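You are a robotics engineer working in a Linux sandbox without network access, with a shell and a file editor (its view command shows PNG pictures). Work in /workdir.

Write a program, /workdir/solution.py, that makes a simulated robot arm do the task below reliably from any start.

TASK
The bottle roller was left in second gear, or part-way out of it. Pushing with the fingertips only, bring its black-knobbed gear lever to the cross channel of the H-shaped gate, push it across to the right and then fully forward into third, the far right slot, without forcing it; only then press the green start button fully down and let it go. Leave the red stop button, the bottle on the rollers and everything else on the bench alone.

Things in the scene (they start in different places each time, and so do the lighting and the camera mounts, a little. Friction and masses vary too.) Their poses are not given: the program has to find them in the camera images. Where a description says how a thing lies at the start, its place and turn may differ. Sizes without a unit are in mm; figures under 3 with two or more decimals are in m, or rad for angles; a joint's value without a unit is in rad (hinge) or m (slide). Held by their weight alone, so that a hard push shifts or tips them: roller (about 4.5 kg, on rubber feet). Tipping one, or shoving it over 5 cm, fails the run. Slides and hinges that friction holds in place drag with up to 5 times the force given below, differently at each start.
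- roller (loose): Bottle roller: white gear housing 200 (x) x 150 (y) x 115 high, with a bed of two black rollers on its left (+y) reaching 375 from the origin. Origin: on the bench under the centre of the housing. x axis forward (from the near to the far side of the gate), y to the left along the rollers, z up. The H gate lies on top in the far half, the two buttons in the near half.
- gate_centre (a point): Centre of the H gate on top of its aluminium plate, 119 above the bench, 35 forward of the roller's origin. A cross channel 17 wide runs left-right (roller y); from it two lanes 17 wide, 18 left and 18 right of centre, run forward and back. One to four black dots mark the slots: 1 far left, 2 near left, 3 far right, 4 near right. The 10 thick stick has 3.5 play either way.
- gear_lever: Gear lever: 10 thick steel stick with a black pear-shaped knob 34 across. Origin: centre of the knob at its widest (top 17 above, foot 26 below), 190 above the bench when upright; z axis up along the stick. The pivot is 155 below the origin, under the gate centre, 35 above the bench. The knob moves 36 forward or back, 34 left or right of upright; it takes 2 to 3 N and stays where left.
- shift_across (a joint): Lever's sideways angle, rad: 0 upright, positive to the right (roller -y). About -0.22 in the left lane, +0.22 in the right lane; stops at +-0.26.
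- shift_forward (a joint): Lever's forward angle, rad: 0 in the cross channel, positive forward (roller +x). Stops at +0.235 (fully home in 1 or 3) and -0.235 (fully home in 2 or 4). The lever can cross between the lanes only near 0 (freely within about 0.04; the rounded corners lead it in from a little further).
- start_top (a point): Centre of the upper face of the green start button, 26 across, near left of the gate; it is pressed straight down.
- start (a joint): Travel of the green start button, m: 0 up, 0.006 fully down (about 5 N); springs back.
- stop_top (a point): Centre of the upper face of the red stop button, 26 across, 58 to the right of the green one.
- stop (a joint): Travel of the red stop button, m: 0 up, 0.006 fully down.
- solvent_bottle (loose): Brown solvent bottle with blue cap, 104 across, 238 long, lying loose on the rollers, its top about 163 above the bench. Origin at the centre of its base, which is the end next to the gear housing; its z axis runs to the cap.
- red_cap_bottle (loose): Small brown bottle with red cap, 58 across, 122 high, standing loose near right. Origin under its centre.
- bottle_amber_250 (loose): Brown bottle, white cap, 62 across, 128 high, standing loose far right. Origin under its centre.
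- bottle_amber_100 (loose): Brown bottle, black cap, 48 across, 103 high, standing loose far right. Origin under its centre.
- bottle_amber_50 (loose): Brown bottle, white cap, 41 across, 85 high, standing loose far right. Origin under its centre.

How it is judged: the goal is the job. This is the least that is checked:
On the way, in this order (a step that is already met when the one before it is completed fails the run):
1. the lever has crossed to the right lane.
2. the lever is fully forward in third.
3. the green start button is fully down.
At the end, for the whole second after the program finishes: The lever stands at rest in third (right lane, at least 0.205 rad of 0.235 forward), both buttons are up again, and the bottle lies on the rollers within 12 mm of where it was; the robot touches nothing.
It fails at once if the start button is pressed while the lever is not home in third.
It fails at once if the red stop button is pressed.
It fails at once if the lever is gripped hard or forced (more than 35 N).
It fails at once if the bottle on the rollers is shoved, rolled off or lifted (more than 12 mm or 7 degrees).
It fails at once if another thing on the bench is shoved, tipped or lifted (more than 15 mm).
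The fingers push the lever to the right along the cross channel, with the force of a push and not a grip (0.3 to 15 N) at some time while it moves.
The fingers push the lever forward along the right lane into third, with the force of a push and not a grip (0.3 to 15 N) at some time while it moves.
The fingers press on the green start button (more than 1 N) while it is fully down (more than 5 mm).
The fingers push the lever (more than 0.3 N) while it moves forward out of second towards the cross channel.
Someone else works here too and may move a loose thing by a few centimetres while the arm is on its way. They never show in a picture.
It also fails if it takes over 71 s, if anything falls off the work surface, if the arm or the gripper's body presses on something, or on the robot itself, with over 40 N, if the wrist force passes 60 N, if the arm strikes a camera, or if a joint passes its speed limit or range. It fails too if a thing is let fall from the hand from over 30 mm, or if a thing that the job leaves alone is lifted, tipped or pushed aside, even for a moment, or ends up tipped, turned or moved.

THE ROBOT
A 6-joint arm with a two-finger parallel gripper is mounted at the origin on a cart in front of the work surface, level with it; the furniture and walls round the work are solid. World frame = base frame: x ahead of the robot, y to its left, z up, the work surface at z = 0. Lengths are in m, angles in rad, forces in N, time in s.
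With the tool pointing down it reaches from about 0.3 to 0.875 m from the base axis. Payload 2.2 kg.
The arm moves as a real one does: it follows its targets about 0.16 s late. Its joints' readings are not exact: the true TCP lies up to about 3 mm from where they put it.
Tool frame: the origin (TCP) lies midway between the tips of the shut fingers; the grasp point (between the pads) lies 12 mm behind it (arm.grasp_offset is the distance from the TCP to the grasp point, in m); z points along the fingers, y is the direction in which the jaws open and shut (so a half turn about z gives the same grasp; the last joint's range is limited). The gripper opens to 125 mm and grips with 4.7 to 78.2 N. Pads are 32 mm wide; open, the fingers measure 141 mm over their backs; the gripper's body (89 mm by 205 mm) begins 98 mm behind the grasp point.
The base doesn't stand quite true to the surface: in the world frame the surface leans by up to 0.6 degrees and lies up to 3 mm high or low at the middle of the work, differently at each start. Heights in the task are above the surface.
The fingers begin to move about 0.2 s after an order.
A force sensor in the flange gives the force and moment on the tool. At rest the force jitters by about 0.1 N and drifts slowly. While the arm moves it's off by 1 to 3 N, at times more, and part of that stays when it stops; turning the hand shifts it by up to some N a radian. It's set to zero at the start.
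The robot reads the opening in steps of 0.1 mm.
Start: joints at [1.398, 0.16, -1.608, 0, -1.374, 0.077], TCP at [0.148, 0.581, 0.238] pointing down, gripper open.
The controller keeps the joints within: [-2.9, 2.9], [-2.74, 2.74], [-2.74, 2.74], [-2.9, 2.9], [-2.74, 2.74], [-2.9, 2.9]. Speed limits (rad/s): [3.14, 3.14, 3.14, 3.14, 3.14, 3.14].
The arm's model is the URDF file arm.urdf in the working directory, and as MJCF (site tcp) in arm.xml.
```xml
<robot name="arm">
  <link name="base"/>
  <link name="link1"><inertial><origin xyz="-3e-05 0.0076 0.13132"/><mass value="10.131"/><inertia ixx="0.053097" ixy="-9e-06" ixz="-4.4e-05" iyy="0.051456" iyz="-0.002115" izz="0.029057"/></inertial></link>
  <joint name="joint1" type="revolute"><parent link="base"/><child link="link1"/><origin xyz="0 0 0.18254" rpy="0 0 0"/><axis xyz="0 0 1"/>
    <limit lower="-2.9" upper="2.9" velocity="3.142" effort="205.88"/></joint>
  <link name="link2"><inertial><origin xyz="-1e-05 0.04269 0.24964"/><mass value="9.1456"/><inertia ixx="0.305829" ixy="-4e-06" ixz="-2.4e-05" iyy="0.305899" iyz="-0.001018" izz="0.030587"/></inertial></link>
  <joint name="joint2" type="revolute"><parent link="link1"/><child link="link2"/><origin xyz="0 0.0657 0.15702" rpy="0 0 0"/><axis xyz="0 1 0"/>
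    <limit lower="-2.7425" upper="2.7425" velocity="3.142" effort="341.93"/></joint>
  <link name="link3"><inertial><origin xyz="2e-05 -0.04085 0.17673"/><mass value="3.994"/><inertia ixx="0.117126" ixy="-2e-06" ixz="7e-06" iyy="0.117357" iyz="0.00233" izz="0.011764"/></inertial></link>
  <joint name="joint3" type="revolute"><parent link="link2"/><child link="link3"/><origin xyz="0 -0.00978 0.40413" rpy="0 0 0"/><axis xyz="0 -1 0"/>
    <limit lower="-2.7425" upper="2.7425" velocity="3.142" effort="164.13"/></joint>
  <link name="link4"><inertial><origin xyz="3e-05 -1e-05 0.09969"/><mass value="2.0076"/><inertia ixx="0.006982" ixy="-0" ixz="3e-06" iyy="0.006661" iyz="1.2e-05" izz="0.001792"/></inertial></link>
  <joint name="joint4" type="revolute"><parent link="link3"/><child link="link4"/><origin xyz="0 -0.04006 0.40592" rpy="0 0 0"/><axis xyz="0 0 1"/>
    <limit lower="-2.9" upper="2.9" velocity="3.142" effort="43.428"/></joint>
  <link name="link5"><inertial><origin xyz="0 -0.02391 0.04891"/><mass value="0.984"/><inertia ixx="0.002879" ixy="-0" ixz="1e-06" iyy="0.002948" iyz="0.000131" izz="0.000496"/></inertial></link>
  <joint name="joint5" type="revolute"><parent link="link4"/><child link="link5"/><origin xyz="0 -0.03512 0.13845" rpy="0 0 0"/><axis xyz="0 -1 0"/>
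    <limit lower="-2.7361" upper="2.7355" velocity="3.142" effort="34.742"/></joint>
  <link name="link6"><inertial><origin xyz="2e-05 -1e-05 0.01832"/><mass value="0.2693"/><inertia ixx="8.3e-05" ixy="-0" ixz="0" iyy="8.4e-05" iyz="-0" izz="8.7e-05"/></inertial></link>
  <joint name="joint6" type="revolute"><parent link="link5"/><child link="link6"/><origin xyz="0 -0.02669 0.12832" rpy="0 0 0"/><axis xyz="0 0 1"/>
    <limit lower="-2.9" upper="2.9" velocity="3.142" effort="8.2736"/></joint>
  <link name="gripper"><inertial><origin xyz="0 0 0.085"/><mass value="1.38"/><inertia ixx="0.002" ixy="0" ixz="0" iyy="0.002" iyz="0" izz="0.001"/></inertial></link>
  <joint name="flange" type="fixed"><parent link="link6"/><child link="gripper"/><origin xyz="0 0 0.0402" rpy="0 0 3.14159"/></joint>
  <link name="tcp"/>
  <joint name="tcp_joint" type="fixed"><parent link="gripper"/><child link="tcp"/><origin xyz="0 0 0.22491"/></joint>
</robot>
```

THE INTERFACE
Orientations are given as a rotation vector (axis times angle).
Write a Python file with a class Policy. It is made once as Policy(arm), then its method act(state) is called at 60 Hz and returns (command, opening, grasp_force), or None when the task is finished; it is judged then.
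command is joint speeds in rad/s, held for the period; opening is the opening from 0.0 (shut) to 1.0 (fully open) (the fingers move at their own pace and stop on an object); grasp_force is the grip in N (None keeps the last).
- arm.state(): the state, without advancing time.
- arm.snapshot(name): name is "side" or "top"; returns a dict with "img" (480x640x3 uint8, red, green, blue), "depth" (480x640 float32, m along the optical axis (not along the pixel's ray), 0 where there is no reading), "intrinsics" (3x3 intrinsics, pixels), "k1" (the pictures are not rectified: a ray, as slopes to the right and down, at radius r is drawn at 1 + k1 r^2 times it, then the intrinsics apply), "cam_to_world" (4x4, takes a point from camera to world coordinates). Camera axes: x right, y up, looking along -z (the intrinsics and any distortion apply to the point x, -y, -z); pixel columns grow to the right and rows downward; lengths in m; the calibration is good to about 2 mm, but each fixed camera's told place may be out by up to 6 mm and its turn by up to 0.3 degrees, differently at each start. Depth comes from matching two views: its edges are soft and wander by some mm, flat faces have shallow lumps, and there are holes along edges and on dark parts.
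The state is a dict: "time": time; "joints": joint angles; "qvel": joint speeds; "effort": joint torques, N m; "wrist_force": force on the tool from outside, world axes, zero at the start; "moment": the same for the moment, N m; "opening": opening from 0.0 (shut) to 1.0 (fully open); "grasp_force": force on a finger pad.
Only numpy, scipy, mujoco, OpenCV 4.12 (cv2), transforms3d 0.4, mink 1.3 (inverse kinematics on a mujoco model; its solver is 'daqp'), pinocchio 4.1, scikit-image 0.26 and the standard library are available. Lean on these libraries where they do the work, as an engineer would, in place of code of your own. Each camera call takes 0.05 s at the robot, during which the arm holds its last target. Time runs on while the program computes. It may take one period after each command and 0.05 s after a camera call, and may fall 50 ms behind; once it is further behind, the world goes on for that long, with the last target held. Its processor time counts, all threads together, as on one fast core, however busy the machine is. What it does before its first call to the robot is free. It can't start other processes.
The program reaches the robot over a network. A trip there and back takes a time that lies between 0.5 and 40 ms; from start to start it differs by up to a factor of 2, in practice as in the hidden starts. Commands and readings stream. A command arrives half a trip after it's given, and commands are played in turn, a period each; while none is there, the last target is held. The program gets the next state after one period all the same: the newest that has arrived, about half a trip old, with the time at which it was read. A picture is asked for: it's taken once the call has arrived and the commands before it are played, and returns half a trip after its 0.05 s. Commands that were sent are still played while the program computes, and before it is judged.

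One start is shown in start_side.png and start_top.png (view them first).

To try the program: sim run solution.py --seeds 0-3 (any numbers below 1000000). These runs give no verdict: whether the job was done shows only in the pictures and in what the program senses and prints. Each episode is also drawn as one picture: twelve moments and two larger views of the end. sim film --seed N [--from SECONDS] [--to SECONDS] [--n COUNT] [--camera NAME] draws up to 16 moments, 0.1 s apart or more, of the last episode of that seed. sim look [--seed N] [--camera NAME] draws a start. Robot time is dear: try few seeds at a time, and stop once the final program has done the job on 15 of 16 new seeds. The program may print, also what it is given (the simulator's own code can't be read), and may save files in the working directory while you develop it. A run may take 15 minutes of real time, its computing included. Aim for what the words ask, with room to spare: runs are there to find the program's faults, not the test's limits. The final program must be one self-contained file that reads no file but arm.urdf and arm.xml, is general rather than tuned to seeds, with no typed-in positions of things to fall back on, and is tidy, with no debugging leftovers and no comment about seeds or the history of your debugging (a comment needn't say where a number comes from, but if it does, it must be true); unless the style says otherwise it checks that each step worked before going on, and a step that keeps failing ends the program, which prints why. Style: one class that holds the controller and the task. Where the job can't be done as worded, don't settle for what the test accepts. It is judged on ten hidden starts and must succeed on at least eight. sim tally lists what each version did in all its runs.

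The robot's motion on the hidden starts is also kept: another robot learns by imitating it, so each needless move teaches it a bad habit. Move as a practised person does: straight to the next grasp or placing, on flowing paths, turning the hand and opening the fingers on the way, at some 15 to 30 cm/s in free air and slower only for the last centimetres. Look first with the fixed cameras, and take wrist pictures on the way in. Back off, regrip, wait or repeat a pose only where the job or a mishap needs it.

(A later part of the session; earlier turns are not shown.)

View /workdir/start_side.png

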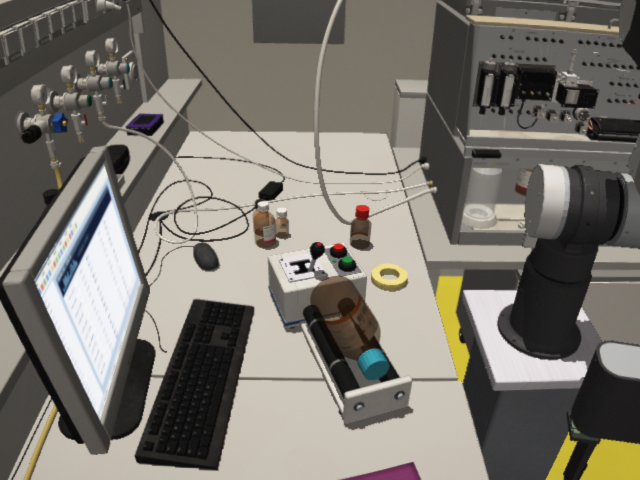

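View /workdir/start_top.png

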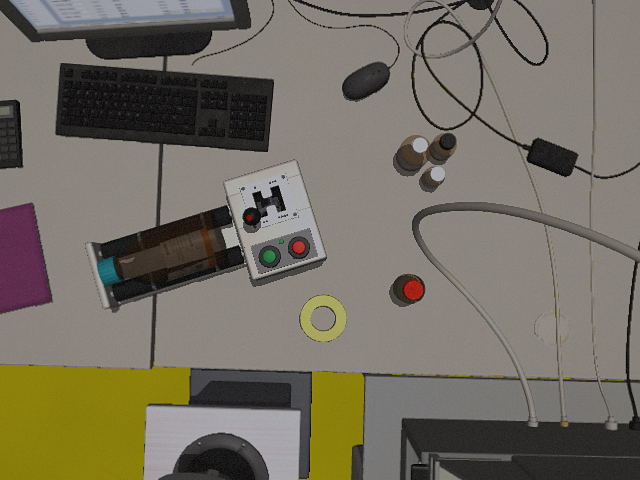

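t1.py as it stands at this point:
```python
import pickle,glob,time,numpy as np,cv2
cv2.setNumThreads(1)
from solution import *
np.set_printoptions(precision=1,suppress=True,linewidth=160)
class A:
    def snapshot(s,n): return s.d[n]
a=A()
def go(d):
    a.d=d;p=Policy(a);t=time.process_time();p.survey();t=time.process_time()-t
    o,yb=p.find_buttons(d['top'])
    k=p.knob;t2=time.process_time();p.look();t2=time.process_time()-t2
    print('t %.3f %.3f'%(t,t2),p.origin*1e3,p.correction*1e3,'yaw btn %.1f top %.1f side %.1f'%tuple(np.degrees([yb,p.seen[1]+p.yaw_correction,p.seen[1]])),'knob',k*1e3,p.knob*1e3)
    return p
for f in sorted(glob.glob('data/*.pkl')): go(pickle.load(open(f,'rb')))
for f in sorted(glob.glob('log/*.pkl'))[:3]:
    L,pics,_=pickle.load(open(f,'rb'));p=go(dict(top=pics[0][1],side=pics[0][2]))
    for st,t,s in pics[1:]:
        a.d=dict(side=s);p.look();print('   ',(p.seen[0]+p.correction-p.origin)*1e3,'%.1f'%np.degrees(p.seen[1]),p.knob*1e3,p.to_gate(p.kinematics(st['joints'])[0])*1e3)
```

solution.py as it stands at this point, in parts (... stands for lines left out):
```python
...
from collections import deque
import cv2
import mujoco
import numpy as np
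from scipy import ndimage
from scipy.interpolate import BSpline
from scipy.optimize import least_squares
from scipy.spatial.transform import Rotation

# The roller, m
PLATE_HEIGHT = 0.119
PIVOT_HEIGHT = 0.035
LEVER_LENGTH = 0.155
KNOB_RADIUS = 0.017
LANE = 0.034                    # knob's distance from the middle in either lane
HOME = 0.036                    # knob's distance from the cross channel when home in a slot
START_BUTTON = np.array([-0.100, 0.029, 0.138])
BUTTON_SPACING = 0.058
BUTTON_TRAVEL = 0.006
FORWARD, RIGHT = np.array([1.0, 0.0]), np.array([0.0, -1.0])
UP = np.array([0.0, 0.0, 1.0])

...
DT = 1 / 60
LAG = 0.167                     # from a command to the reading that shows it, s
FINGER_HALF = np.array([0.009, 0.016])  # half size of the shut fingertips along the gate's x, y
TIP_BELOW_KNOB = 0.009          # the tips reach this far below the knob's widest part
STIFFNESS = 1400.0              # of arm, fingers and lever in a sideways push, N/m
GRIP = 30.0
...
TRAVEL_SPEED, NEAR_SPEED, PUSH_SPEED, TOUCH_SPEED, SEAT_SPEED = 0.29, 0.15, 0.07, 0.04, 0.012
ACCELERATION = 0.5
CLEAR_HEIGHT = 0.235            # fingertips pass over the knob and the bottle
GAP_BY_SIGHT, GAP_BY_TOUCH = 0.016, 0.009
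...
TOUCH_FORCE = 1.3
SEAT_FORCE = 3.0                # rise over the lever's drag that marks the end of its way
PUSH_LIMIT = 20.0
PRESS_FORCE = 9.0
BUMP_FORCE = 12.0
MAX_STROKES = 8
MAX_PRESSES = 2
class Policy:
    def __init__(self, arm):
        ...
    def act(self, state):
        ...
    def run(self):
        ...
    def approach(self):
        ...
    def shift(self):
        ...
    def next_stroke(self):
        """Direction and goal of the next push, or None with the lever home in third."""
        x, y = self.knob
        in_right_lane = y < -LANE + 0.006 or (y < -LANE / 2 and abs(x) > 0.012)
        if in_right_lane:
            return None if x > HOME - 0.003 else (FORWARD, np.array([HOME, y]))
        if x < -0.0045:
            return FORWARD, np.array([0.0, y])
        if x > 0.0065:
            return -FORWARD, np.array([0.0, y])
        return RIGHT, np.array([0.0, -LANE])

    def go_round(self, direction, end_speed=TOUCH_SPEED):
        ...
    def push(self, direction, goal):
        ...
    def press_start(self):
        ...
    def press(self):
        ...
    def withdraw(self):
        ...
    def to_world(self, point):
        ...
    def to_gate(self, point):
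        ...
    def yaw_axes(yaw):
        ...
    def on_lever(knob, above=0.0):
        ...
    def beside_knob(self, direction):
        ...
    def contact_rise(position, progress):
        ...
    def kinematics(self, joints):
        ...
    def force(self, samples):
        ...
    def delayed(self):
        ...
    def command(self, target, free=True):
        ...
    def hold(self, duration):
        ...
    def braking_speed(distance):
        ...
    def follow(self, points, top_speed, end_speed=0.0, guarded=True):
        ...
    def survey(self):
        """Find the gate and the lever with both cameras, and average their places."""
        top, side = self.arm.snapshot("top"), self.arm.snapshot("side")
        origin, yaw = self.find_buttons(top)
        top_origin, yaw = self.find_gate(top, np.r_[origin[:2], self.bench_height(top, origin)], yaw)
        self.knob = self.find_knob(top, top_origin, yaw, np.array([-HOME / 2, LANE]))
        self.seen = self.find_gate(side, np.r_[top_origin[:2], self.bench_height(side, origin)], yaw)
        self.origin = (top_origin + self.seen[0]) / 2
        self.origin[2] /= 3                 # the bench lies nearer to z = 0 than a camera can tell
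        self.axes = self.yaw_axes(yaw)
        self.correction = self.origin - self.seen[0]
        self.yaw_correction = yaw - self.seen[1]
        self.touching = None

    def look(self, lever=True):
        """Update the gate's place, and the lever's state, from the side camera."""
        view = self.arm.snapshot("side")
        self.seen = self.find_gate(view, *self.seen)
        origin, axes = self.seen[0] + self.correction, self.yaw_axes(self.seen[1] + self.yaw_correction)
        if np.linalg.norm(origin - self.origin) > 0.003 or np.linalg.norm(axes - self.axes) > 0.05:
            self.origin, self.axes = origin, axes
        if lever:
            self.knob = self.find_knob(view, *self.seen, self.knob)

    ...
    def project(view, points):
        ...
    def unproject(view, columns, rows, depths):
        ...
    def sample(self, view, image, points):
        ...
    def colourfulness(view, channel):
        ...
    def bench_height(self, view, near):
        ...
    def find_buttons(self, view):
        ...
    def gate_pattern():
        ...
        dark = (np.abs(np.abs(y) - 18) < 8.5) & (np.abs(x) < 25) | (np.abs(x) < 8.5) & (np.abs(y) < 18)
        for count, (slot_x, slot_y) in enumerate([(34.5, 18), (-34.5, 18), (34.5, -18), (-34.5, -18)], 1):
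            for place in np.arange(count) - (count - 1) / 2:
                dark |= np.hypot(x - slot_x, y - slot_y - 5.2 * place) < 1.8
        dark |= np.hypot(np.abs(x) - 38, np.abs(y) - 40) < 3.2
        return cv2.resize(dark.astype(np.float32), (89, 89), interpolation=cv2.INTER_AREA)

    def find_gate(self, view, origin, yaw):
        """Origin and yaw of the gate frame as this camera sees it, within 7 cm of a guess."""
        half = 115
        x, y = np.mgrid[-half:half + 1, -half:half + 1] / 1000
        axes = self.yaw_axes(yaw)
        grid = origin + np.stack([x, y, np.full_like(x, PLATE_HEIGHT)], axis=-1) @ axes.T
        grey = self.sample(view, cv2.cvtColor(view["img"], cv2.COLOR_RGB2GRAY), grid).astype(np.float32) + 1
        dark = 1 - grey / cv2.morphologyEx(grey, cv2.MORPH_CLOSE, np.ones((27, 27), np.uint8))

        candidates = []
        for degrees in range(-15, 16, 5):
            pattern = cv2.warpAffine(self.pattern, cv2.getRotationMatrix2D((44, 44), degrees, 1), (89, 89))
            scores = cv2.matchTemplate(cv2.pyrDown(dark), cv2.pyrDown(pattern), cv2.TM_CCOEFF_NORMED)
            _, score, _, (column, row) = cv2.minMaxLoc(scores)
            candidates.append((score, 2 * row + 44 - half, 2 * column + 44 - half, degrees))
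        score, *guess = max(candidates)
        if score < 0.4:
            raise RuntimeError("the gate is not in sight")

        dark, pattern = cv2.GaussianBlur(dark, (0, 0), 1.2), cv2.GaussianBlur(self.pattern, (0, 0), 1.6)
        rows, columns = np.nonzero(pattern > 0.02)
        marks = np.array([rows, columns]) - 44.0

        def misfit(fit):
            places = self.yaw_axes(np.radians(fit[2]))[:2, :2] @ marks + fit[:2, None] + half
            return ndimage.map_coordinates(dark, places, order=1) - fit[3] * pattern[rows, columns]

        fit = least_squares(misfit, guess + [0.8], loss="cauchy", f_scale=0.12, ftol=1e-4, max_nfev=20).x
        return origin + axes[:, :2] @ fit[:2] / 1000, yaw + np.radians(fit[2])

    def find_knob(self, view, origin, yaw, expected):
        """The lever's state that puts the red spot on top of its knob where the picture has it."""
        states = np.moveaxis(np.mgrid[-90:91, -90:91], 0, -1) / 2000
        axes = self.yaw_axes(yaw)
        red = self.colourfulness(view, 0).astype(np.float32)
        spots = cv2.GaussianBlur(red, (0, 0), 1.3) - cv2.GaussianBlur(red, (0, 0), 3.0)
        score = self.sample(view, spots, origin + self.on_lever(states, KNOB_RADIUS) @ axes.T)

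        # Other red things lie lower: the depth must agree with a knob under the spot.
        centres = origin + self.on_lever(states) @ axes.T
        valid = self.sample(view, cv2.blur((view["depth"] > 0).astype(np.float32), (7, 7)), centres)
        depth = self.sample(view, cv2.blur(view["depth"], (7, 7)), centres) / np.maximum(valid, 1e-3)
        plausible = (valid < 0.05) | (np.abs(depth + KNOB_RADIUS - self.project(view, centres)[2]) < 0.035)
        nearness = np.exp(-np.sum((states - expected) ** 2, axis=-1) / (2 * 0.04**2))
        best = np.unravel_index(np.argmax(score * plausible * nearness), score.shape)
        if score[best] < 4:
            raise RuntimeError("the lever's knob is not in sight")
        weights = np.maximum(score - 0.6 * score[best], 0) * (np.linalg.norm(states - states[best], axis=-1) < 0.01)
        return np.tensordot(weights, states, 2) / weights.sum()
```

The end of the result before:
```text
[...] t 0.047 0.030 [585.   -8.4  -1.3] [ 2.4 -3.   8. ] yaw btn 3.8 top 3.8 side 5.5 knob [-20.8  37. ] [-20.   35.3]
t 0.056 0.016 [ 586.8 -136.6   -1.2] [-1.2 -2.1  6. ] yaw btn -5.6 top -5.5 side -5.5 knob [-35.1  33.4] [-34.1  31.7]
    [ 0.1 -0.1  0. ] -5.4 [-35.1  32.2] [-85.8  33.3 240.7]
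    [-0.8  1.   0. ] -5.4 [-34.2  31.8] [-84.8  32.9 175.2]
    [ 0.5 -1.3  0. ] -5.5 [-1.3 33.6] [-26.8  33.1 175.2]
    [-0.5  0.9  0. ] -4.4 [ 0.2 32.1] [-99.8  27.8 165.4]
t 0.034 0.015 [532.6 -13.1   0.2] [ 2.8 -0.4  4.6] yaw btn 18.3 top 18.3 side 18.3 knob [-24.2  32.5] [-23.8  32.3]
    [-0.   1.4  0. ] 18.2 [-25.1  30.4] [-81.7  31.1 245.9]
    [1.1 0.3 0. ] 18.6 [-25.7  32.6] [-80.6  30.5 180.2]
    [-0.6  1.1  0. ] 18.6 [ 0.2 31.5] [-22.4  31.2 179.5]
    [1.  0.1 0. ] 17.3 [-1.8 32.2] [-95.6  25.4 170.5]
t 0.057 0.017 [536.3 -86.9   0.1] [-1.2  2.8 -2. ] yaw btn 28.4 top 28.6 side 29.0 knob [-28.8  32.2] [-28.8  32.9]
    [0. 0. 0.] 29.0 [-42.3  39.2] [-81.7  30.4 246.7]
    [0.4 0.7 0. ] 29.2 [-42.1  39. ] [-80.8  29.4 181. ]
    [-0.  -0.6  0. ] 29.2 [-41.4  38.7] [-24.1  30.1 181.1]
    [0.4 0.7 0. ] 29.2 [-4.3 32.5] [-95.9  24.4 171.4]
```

```bash
cd /workdir; cat > t2.py <<'E'
import pickle,glob,time,numpy as np,cv2
from solution import *
class A:
    def snapshot(s,n): return s.d[n]
a=A();T=[]
def show(p,view,o,yaw):
    x,y=np.mgrid[-60:61,-60:61]/1000
    g=o+np.stack([x,y,np.full_like(x,PLATE_HEIGHT)],-1)@p.yaw_axes(yaw).T
    grey=p.sample(view,cv2.cvtColor(view['img'],cv2.COLOR_RGB2GRAY),g).astype(np.float32)+1
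    dark=1-grey/cv2.morphologyEx(grey,cv2.MORPH_CLOSE,np.ones((27,27),np.uint8))
    T.append(cv2.resize(np.dstack([dark,dark,np.pad(p.pattern,16)])*255,None,fx=2.5,fy=2.5).astype(np.uint8))
for f in sorted(glob.glob('data/*.pkl')):
    a.d=pickle.load(open(f,'rb'));p=Policy(a);p.survey()
    o,y=p.find_buttons(a.d['top']);o[2]=p.bench_height(a.d['top'],o)
    show(p,a.d['top'],*p.find_gate(a.d['top'],o,y));show(p,a.d['side'],*p.seen)
for f in sorted(glob.glob('log/*.pkl'))[:3]:
    L,pics,_=pickle.load(open(f,'rb'));a.d=dict(top=pics[0][1],side=pics[0][2]);p=Policy(a);p.survey()
    for st,t,s in pics[1:]:
        a.d=dict(side=s);p.look();show(p,s,*p.seen)
cv2.imwrite('m.png',np.vstack([np.hstack(T[i:i+6]) for i in range(0,36,6)]))
E
python3 t2.py
```

View /workdir/m.png

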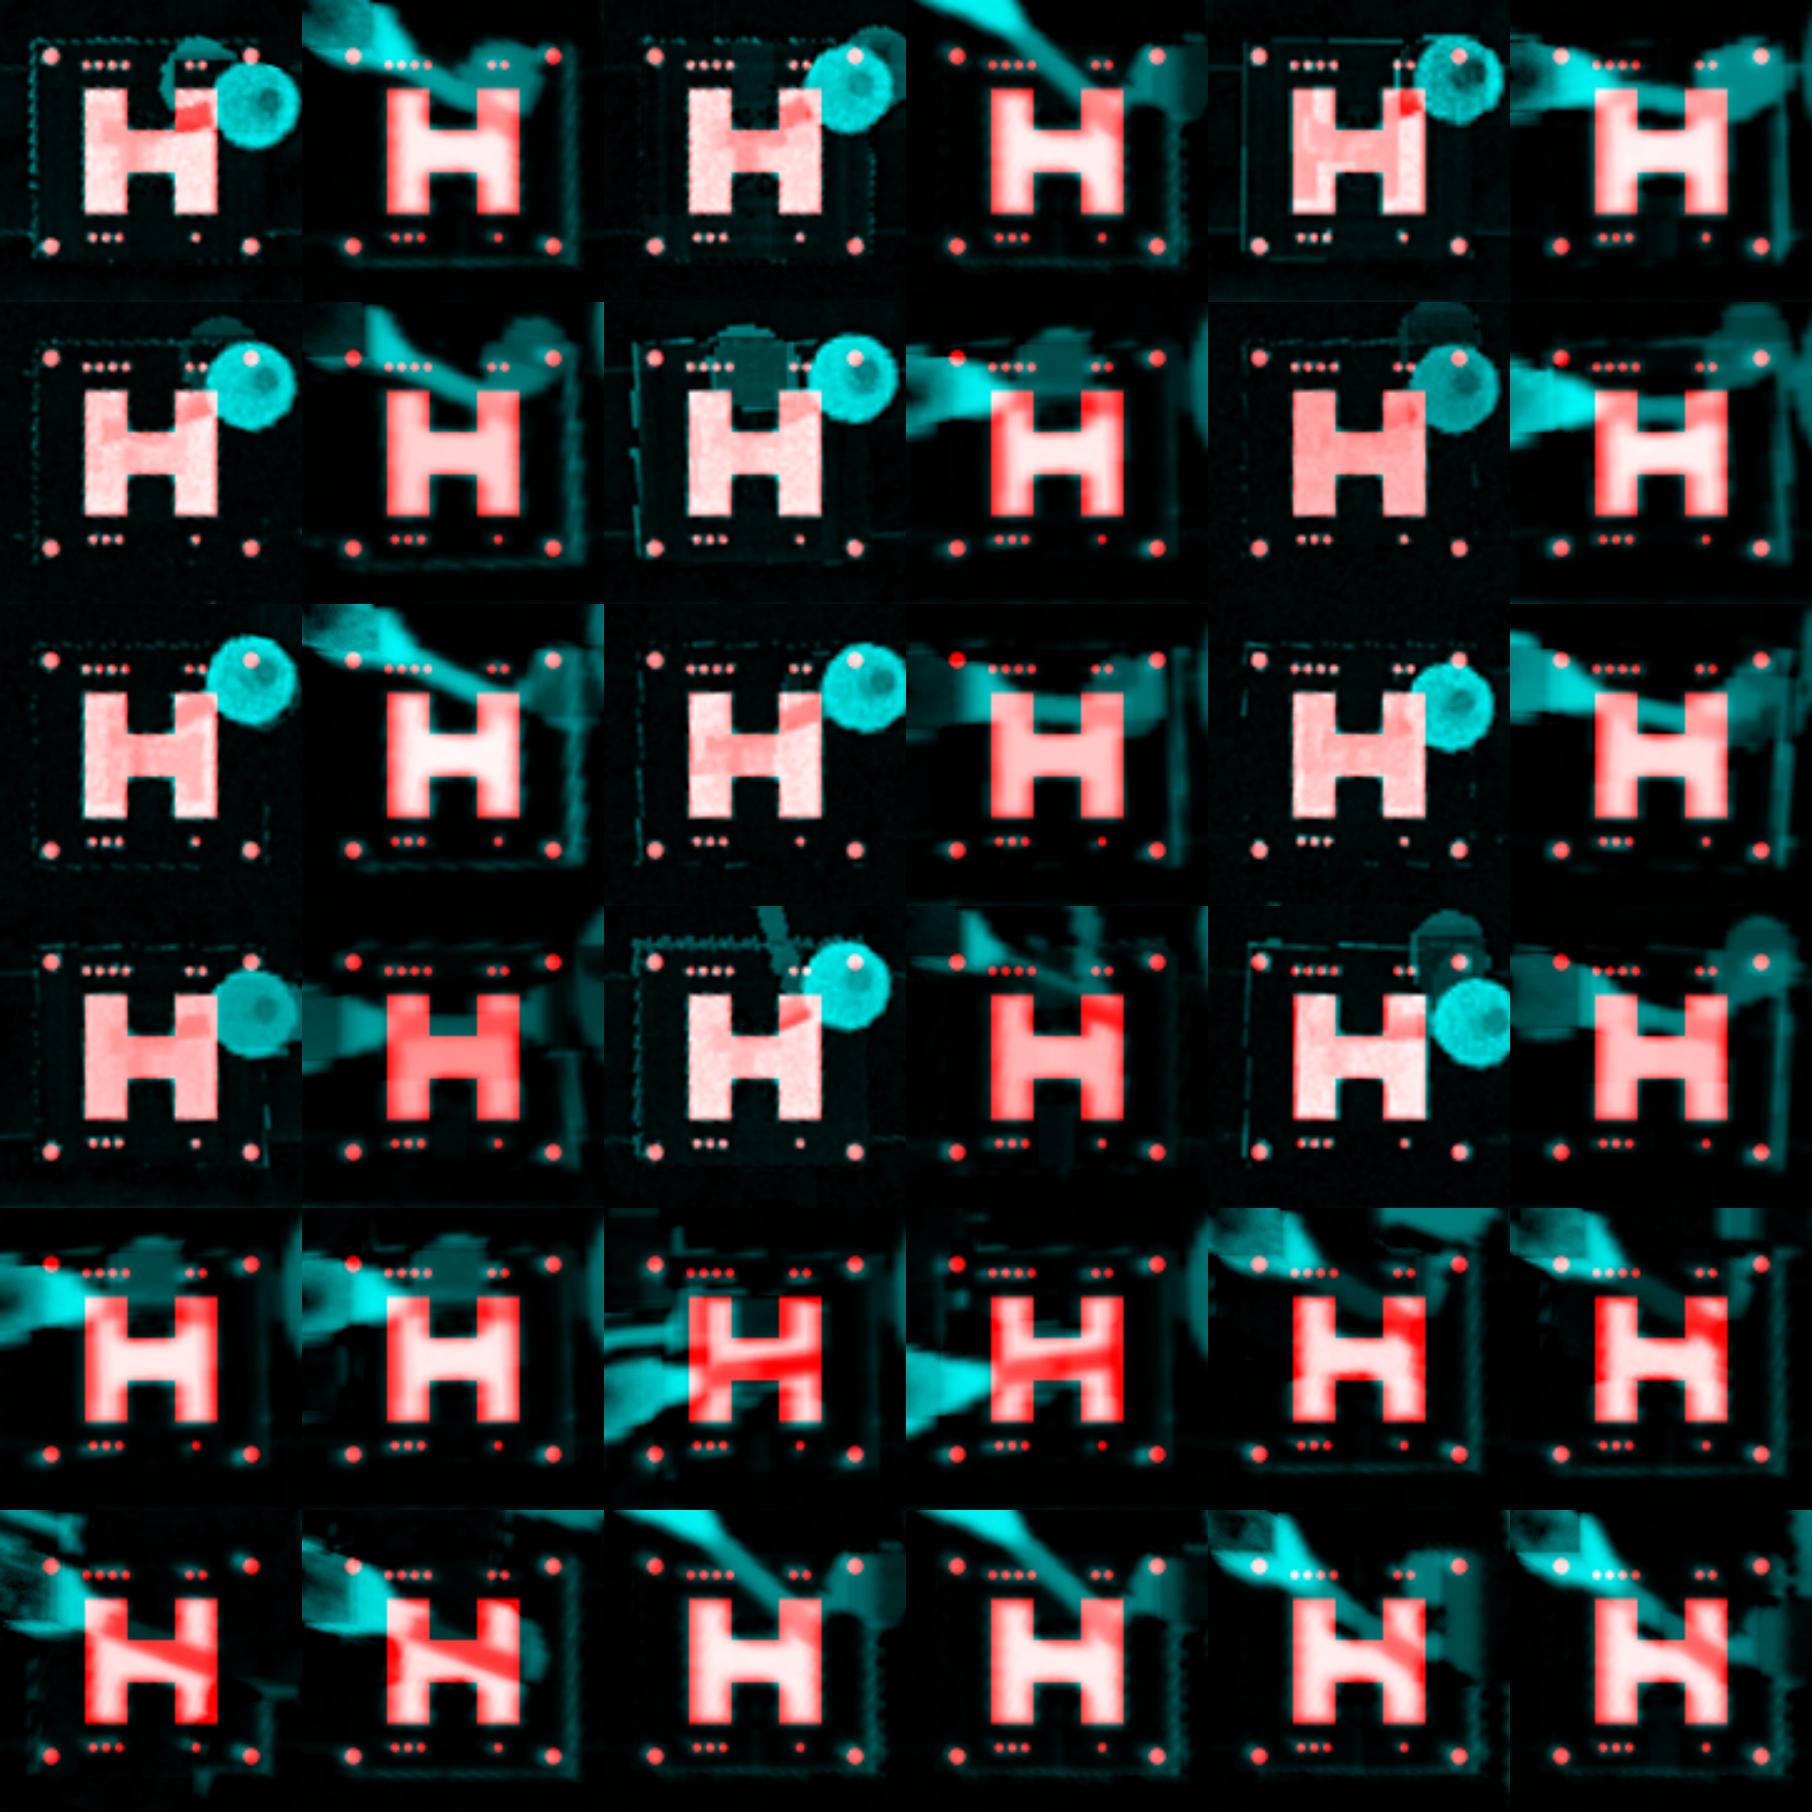

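```bash
cd /workdir; python3 - <<'E'
s=open('solution.py').read()
def rep(a,b):
    global s
    assert s.count(a)==1,a
    s=s.replace(a,b)
rep('''        marks = np.array([rows, columns]) - 44.0

''','''        if knob is not None:                # leave out the part of the plate that the lever hides
            centre = origin + axes[:, :2] @ guess[:2] / 1000
            turned = self.yaw_axes(yaw + np.radians(guess[2]))
            eye = (view["cam_to_world"][:3, 3] - centre) @ turned
            hidden = np.zeros(pattern.shape, np.uint8)
            for above in np.arange(-0.07, 0.01, 0.003):
                point = self.on_lever(knob, above)
                shade = eye + (point - eye) * (PLATE_HEIGHT - eye[2]) / (point[2] - eye[2])
                row, column = np.rint(1000 * shade[:2] + 44).astype(int).tolist()
                cv2.circle(hidden, (column, row), 9 if above < -0.02 else 20, 1, -1)
            rows, columns = np.nonzero((pattern > 0.02) & (hidden == 0))
        marks = np.array([rows, columns]) - 44.0

''')
rep('def find_gate(self, view, origin, yaw):','def find_gate(self, view, origin, yaw, knob=None):')
rep('self.bench_height(side, origin)], yaw)','self.bench_height(side, origin)], yaw, self.knob)')
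rep('self.find_gate(view, *self.seen)','self.find_gate(view, *self.seen, self.knob)')
rep('''        fit = least_squares(misfit, guess + [0.8], loss="cauchy", f_scale=0.12, ftol=1e-4, max_nfev=20).x
''','''        fit = least_squares(misfit, guess + [0.8], loss="soft_l1", f_scale=0.15, x_scale=[1, 1, 2, 0.1], ftol=1e-5, max_nfev=25).x
''')
rep('''        score = self.sample(view, spots, origin + self.on_lever(states, KNOB_RADIUS) @ axes.T)
''','''        stop_button = origin + axes @ (START_BUTTON + np.r_[BUTTON_SPACING * RIGHT, -0.003])
        column, row, depth = self.project(view, stop_button)
        cv2.circle(spots, (round(column), round(row)), round(0.016 * view["intrinsics"][0, 0] / depth), 0, -1)
        score = self.sample(view, spots, origin + self.on_lever(states, KNOB_RADIUS) @ axes.T)
''')
rep("(2 * 0.04**2)","(2 * 0.03**2)")
open('solution.py','w').write(s)
E
OMP_NUM_THREADS=1 python3 t1.py
```

```text
t 0.045 0.030 [532.6 -13.2   0.2] [ 2.9 -0.4  4.6] yaw btn 18.3 top 18.0 side 18.0 knob [-24.2  32.5] [-25.   30.9]
t 0.070 0.018 [536.2 -86.9   0.1] [-1.2  2.7 -2. ] yaw btn 28.4 top 28.7 side 29.2 knob [-28.7  32.3] [-28.7  32.9]
t 0.062 0.018 [576.9 -69.4   1. ] [ 0.4 -3.1 -3.3] yaw btn -0.2 top -0.1 side -0.2 knob [-34.   31.7] [-34.4  31.3]
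t 0.068 0.019 [568.7 -25.4  -0.8] [-2.8  1.1  1.4] yaw btn 14.4 top 14.7 side 14.7 knob [-32.1  31.9] [-33.5  30.6]
t 0.065 0.019 [ 586.6 -136.7   -1.2] [-1.  -2.1  6. ] yaw btn -5.6 top -5.7 side -5.7 knob [-35.2  33.3] [-35.6  31.3]
t 0.054 0.015 [ 567.2 -151.7    1.4] [ 0.6 -4.9 -3.2] yaw btn -5.1 top -5.1 side -5.2 knob [-30.   32.8] [-30.6  32.6]
t 0.052 0.026 [545.6 -87.3  -1. ] [-0.4 -0.6 -1.3] yaw btn 10.4 top 10.6 side 10.6 knob [-35.1  34.4] [-35.   33.5]
t 0.064 0.032 [533.8 -46.2   1.4] [ 0.7  0.4 -5.2] yaw btn -6.0 top -3.5 side -3.3 knob [-29.4  35.3] [-27.1  36.9]
t 0.059 0.020 [ 545.6 -123.7    1.5] [0.4 0.5 1. ] yaw btn 5.4 top 5.7 side 5.7 knob [-23.5  31.4] [-23.2  30.5]
t 0.069 0.032 [ 568.6 -107.6    0.6] [-0.5 -1.8  3.4] yaw btn -6.0 top -5.6 side -5.3 knob [-21.7  33.5] [-21.1  32.8]
t 0.054 0.033 [552.4 -81.   -0.9] [-8.6 -0.3  0.6] yaw btn 12.9 top 19.7 side 16.9 knob [-33.7  31. ] [-33.6  31.2]
t 0.065 0.029 [584.9  -7.9  -1.3] [ 2.3 -2.7  8. ] yaw btn 3.8 top 3.9 side 3.9 knob [-20.8  36.2] [-20.7  34.7]
t 0.065 0.017 [ 586.6 -136.7   -1.2] [-1.  -2.1  6. ] yaw btn -5.6 top -5.7 side -5.7 knob [-35.2  33.3] [-35.6  31.3]
    [ 0.  -0.1  0. ] -5.7 [-34.7  32.3] [-85.6  33.1 240.7]
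    [0.7 0.5 0. ] -5.7 [-35.3  31.7] [-84.7  32.7 175.2]
    [0. 0. 0.] -5.7 [ 6.4 33.9] [-19.2  34.8 175.2]
    [0. 0. 0.] -5.5 [-0.7 31.7] [-99.7  26.5 165.4]
t 0.042 0.028 [532.6 -13.2   0.2] [ 2.9 -0.4  4.6] yaw btn 18.3 top 18.0 side 18.0 knob [-24.2  32.5] [-25.   30.9]
    [0.3 1.5 0. ] 17.4 [-25.6  30. ] [-81.7  31.1 245.9]
    [-0.2  0.5  0. ] 17.6 [-24.9  32.1] [-80.5  30.6 180.2]
    [0. 0. 0.] 21.3 [ 0.7 31.4] [-21.9  30.9 179.5]
    [-0.4 -2.2  0. ] 20.4 [ 1.  32.4] [-95.3  28.8 170.5]
t 0.061 0.015 [536.2 -86.9   0.1] [-1.2  2.7 -2. ] yaw btn 28.4 top 28.7 side 29.2 knob [-28.7  32.3] [-28.7  32.9]
    [0. 0. 0.] 29.2 [-27.6  32.4] [-81.7  30.5 246.7]
    [0.3 0.8 0. ] 29.4 [-27.9  31.1] [-80.7  29.5 181. ]
    [-0.1 -0.6  0. ] 29.4 [-3.8 32.8] [-24.1  30.2 181.1]
    [0.3 0.8 0. ] 29.4 [-4.1 32.4] [-95.9  24.6 171.4]
```

```bash
cd /workdir; sed -i 's/ndimage.map_coordinates(dark, places, order=1)/ndimage.map_coordinates(dark, places, float, order=1)/; s/, x_scale=\[1, 1, 2, 0.1\], ftol=1e-5, max_nfev=25/, ftol=1e-5, max_nfev=25/' solution.py; OMP_NUM_THREADS=1 python3 t1.py
```

```text
t 0.034 0.019 [532.7 -13.4   0.2] [ 3.2 -0.7  4.6] yaw btn 18.3 top 18.3 side 18.5 knob [-24.4  33.1] [-24.3  31.5]
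t 0.032 0.015 [536.3 -86.9   0.1] [-1.2  2.6 -2. ] yaw btn 28.4 top 29.0 side 29.4 knob [-28.5  32.6] [-27.6  32.5]
t 0.028 0.019 [577.  -69.5   1. ] [ 0.4 -3.2 -3.3] yaw btn -0.2 top -0.0 side -0.3 knob [-34.1  31.9] [-33.7  32.2]
t 0.036 0.017 [568.6 -25.3  -0.8] [-2.9  1.3  1.4] yaw btn 14.4 top 14.6 side 14.6 knob [-32.2  31.5] [-32.6  30.2]
t 0.030 0.016 [ 586.7 -136.9   -1.2] [-1.1 -2.2  6. ] yaw btn -5.6 top -5.7 side -5.1 knob [-35.1  33.6] [-34.6  32.4]
t 0.032 0.018 [ 567.2 -151.5    1.4] [ 0.7 -4.8 -3.2] yaw btn -5.1 top -5.2 side -5.4 knob [-30.2  32.5] [-29.7  32. ]
t 0.034 0.018 [545.3 -87.7  -1. ] [-0.  -0.3 -1.3] yaw btn 10.4 top 10.6 side 10.8 knob [-35.2  34.5] [-35.   33.7]
t 0.033 0.019 [534.5 -45.4   1.4] [ 0.8  0.6 -5.2] yaw btn -6.0 top -5.9 side -5.4 knob [-29.3  35.2] [-28.8  35.3]
t 0.034 0.018 [ 545.9 -123.5    1.5] [0.  0.1 1. ] yaw btn 5.4 top 5.6 side 5.1 knob [-23.4  31.6] [-23.3  30.6]
t 0.033 0.016 [ 568.4 -107.4    0.6] [-0.4 -1.7  3.4] yaw btn -6.0 top -6.3 side -5.7 knob [-21.8  33.2] [-21.6  32.2]
t 0.034 0.017 [551.1 -82.4  -0.9] [-8.5 -0.5  0.6] yaw btn 12.9 top 13.3 side 12.5 knob [-33.6  31.5] [-34.3  29.6]
t 0.034 0.017 [584.8  -7.8  -1.3] [ 2.2 -2.5  8. ] yaw btn 3.8 top 3.5 side 3.8 knob [-20.8  35.9] [-20.4  34.9]
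t 0.030 0.018 [ 586.7 -136.9   -1.2] [-1.1 -2.2  6. ] yaw btn -5.6 top -5.7 side -5.1 knob [-35.1  33.6] [-34.6  32.4]
    [0.  0.2 0. ] -5.1 [-34.6  32.4] [-85.7  33.4 240.7]
    [ 0. -0.  0.] -5.1 [-34.6  32.6] [-84.7  33.1 175.2]
    [ 0.5 -0.2  0. ] -4.7 [-0.5 33. ] [-26.7  33.3 175.2]
    [0.  0.7 0. ] -5.7 [-0.8 32.3] [-99.8  28.  165.4]
t 0.030 0.020 [532.7 -13.4   0.2] [ 3.2 -0.7  4.6] yaw btn 18.3 top 18.3 side 18.5 knob [-24.4  33.1] [-24.3  31.5]
    [0.1 0.5 0. ] 17.9 [-24.8  30.9] [-81.8  31.2 245.9]
    [0.1 0.7 0. ] 17.7 [-25.1  31.8] [-80.6  30.7 180.2]
    [0.8 0.7 0. ] 20.1 [ 0.1 32.1] [-22.4  31.5 179.5]
    [0.1 0.4 0. ] 18.2 [-0.4 31.7] [-95.6  25.6 170.5]
t 0.033 0.015 [536.3 -86.9   0.1] [-1.2  2.6 -2. ] yaw btn 28.4 top 29.0 side 29.4 knob [-28.5  32.6] [-27.6  32.5]
    [ 0. -0.  0.] 29.4 [-27.7  32.5] [-81.6  31.  246.7]
    [0.  0.1 0. ] 29.2 [-27.8  31.4] [-80.7  30.  181. ]
    [0.1 0.4 0. ] 28.6 [-5.  32.2] [-24.   30.3 181.1]
    [0.  0.1 0. ] 28.7 [-4.3 32.7] [-95.8  25.1 171.4]
```

```bash
cd /workdir; sed -i 's/^HOME = 0.036 /HOME = 0.035 /; s/x > HOME - 0.003 /x > HOME - 0.0025 /; s/self.axes) > 0.05:/self.axes) > 0.075:/' solution.py
cat > wrap.txt <<'E'

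import pickle,time as _t
np.set_printoptions(precision=1,suppress=True,linewidth=160)
_P=Policy
class _A:
    def __init__(s,a): s.a=a;s.pics=[]
    def snapshot(s,n):
        v=s.a.snapshot(n);s.pics.append(v);return v
class Policy(_P):
    def __init__(s,arm): super().__init__(_A(arm));s.log=[];s.tag='app'
    def act(s,st):
        r=super().act(st)
        s.log.append((st['time'],s.tag,s.tcp,s.target.copy(),st['wrist_force']))
        if r is None:
            n=_t.time_ns()%10**12;print('log',n,'origin',s.origin*1e3)
            pickle.dump((s.log,s.arm.pics,s.origin,s.axes),open('/workdir/log/r%d.pkl'%n,'wb'))
        return r
    def look(s,lever=True):
        o=s.origin.copy();k=s.knob.copy();super().look(lever)
        print('%.2f look'%s.state['time'],'d',(s.seen[0]+s.correction-o)*1e3,'yaw %.1f'%np.degrees(s.seen[1]),'knob',k*1e3,s.knob*1e3)
    def push(s,d,g):
        s.tag='push';o=s.origin.copy();n=len(s.log);yield from super().push(d,g)
        F=np.array([l[4] for l in s.log[n:]])@s.axes;F-=F[:8].mean(0)
        print('%.2f push'%s.state['time'],d,'corr',(s.origin-o)@s.axes*1e3,'Fmid',F[len(F)*6//10],'Fend',F[-1]);s.tag='go'
    def press(s):
        s.tag='press';r=yield from super().press();print('%.2f press depth %.1f'%(s.state['time'],r*1e3),s.to_gate(s.tcp)*1e3);s.tag='go';return r
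E
cat > dbg.sh <<'E'
cat solution.py wrap.txt > dbg.py; sim run dbg.py --seeds $1
E
cat > show.py <<'E'
import pickle,sys,numpy as np
np.set_printoptions(precision=1,suppress=True,linewidth=160,floatmode='fixed')
L,p,o,A=pickle.load(open('log/r%s.pkl'%sys.argv[1],'rb'))
for l in L[::int(sys.argv[4]) if len(sys.argv)>4 else 4]:
    if float(sys.argv[2])<l[0]<float(sys.argv[3]):print('%.2f'%l[0],l[1],(l[2]-o)@A*1e3,(l[3]-o)@A*1e3,l[4]@A)
E
sh dbg.sh 0-2
```

```text
seed 0: ran (14.67 s)
  peaks (forces smoothed over 0.04 s; joint_speed as a share of its limit): {'wrist_N': 17.24, 'joint_speed': 0.34}
  printed:
    2.52 look d [ 0.1 -0.1  0. ] yaw 18.6 knob [-24.4  33.1] [-24.4  33.1]
    3.38 look d [-0.   1.3  0. ] yaw 18.0 knob [-24.4  33.1] [-24.4  33.1]
    4.67 push [1. 0.] corr [ 1.4 -0.   0. ] Fmid [-6.1 -0.3  3.6] Fend [-5.   2.2  5. ]
    4.67 look d [0.5 0.7 0. ] yaw 19.1 knob [ 0.  33.1] [ 0.3 31.9]
    7.17 push [ 0. -1.] corr [-0.   2.1  0. ] Fmid [-2.4  7.8  3.9] Fend [0.3 7.2 3.5]
    8.11 look d [0.1 0.2 0. ] yaw 18.6 knob [  0. -34.] [  0.7 -35.8]
    9.74 push [1. 0.] corr [1.5 0.  0. ] Fmid [-4.9 -1.3  0.7] Fend [-8.4 -2.3 -0.9]
    9.74 look d [0.5 0.8 0. ] yaw 18.5 knob [ 35.  -35.8] [ 36.  -34.2]
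    12.03 press depth 6.3 [-102.4   28.3  133.9]
    Stopped: the hand met something on its way
    log 97979292130 origin [534.8 -10.5   0.2]
seed 1: ran (16.72 s)
  peaks (forces smoothed over 0.04 s; joint_speed as a share of its limit): {'wrist_N': 18.29, 'joint_speed': 0.39}
  printed:
    2.79 look d [-0.  0.  0.] yaw 29.4 knob [-28.5  32.6] [-28.5  32.6]
    3.64 look d [0.  0.1 0. ] yaw 29.3 knob [-28.5  32.6] [-28.5  32.6]
    4.72 push [1. 0.] corr [-13.9   0.    0. ] Fmid [-3.  -1.2  0.9] Fend [-9.   0.5 10.4]
    4.72 look d [-0.2  0.7  0. ] yaw 27.5 knob [ 0.  32.6] [-19.  31.]
    5.42 push [1. 0.] corr [0. 0. 0.] Fmid [-0.2 -0.  -0.5] Fend [ 1.1  0.6 -1.7]
    5.42 look d [-0.4  0.8  0. ] yaw 27.6 knob [ 0. 31.] [-0.4 31.7]
    8.22 push [ 0. -1.] corr [ 0.  -4.8  0. ] Fmid [-1.6  8.8  7.7] Fend [0.1 6.7 3. ]
    9.15 look d [-0.3  1.3  0. ] yaw 28.2 knob [  0. -34.] [  0.1 -32.8]
    11.50 push [1. 0.] corr [0. 0. 0.] Fmid [-7.  -0.3  3.9] Fend [-9.6 -1.2  4. ]
    11.50 look d [0.2 1.8 0. ] yaw 28.2 knob [ 35.  -32.8] [ 35.8 -33.6]
    14.05 press depth 6.1 [-101.5   28.3  130.7]
    Stopped: the hand met something on its way
    log 100627064394 origin [526.5 -97.9   0.1]
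seed 2: ran (8.38 s)
  peaks (forces smoothed over 0.04 s; joint_speed as a share of its limit): {'wrist_N': 26.11, 'joint_speed': 0.23}
  printed:
    2.96 look d [-0.1  0.5  0. ] yaw -4.5 knob [-35.1  33.6] [-35.1  33.6]
    3.83 look d [0.  0.1 0. ] yaw -5.1 knob [-35.1  33.6] [-35.1  33.6]
    5.14 push [1. 0.] corr [-4.1  0.   0. ] Fmid [-10.    2.4  11.3] Fend [-7.1  3.   7.5]
    5.14 look d [  3.4 -34.8   0. ] yaw -4.9 knob [ 0.  33.6] [ 9.2 39.3]
    Stopped: the hand met something on its way
    log 92455094329 origin [ 586.  -171.2   -1.2]
seed 0 drawn, picture: /workdir/pics/film_18_0.png
seed 1 drawn, picture: /workdir/pics/film_18_1.png
seed 2 drawn, picture: /workdir/pics/film_18_2.png
3 run
```

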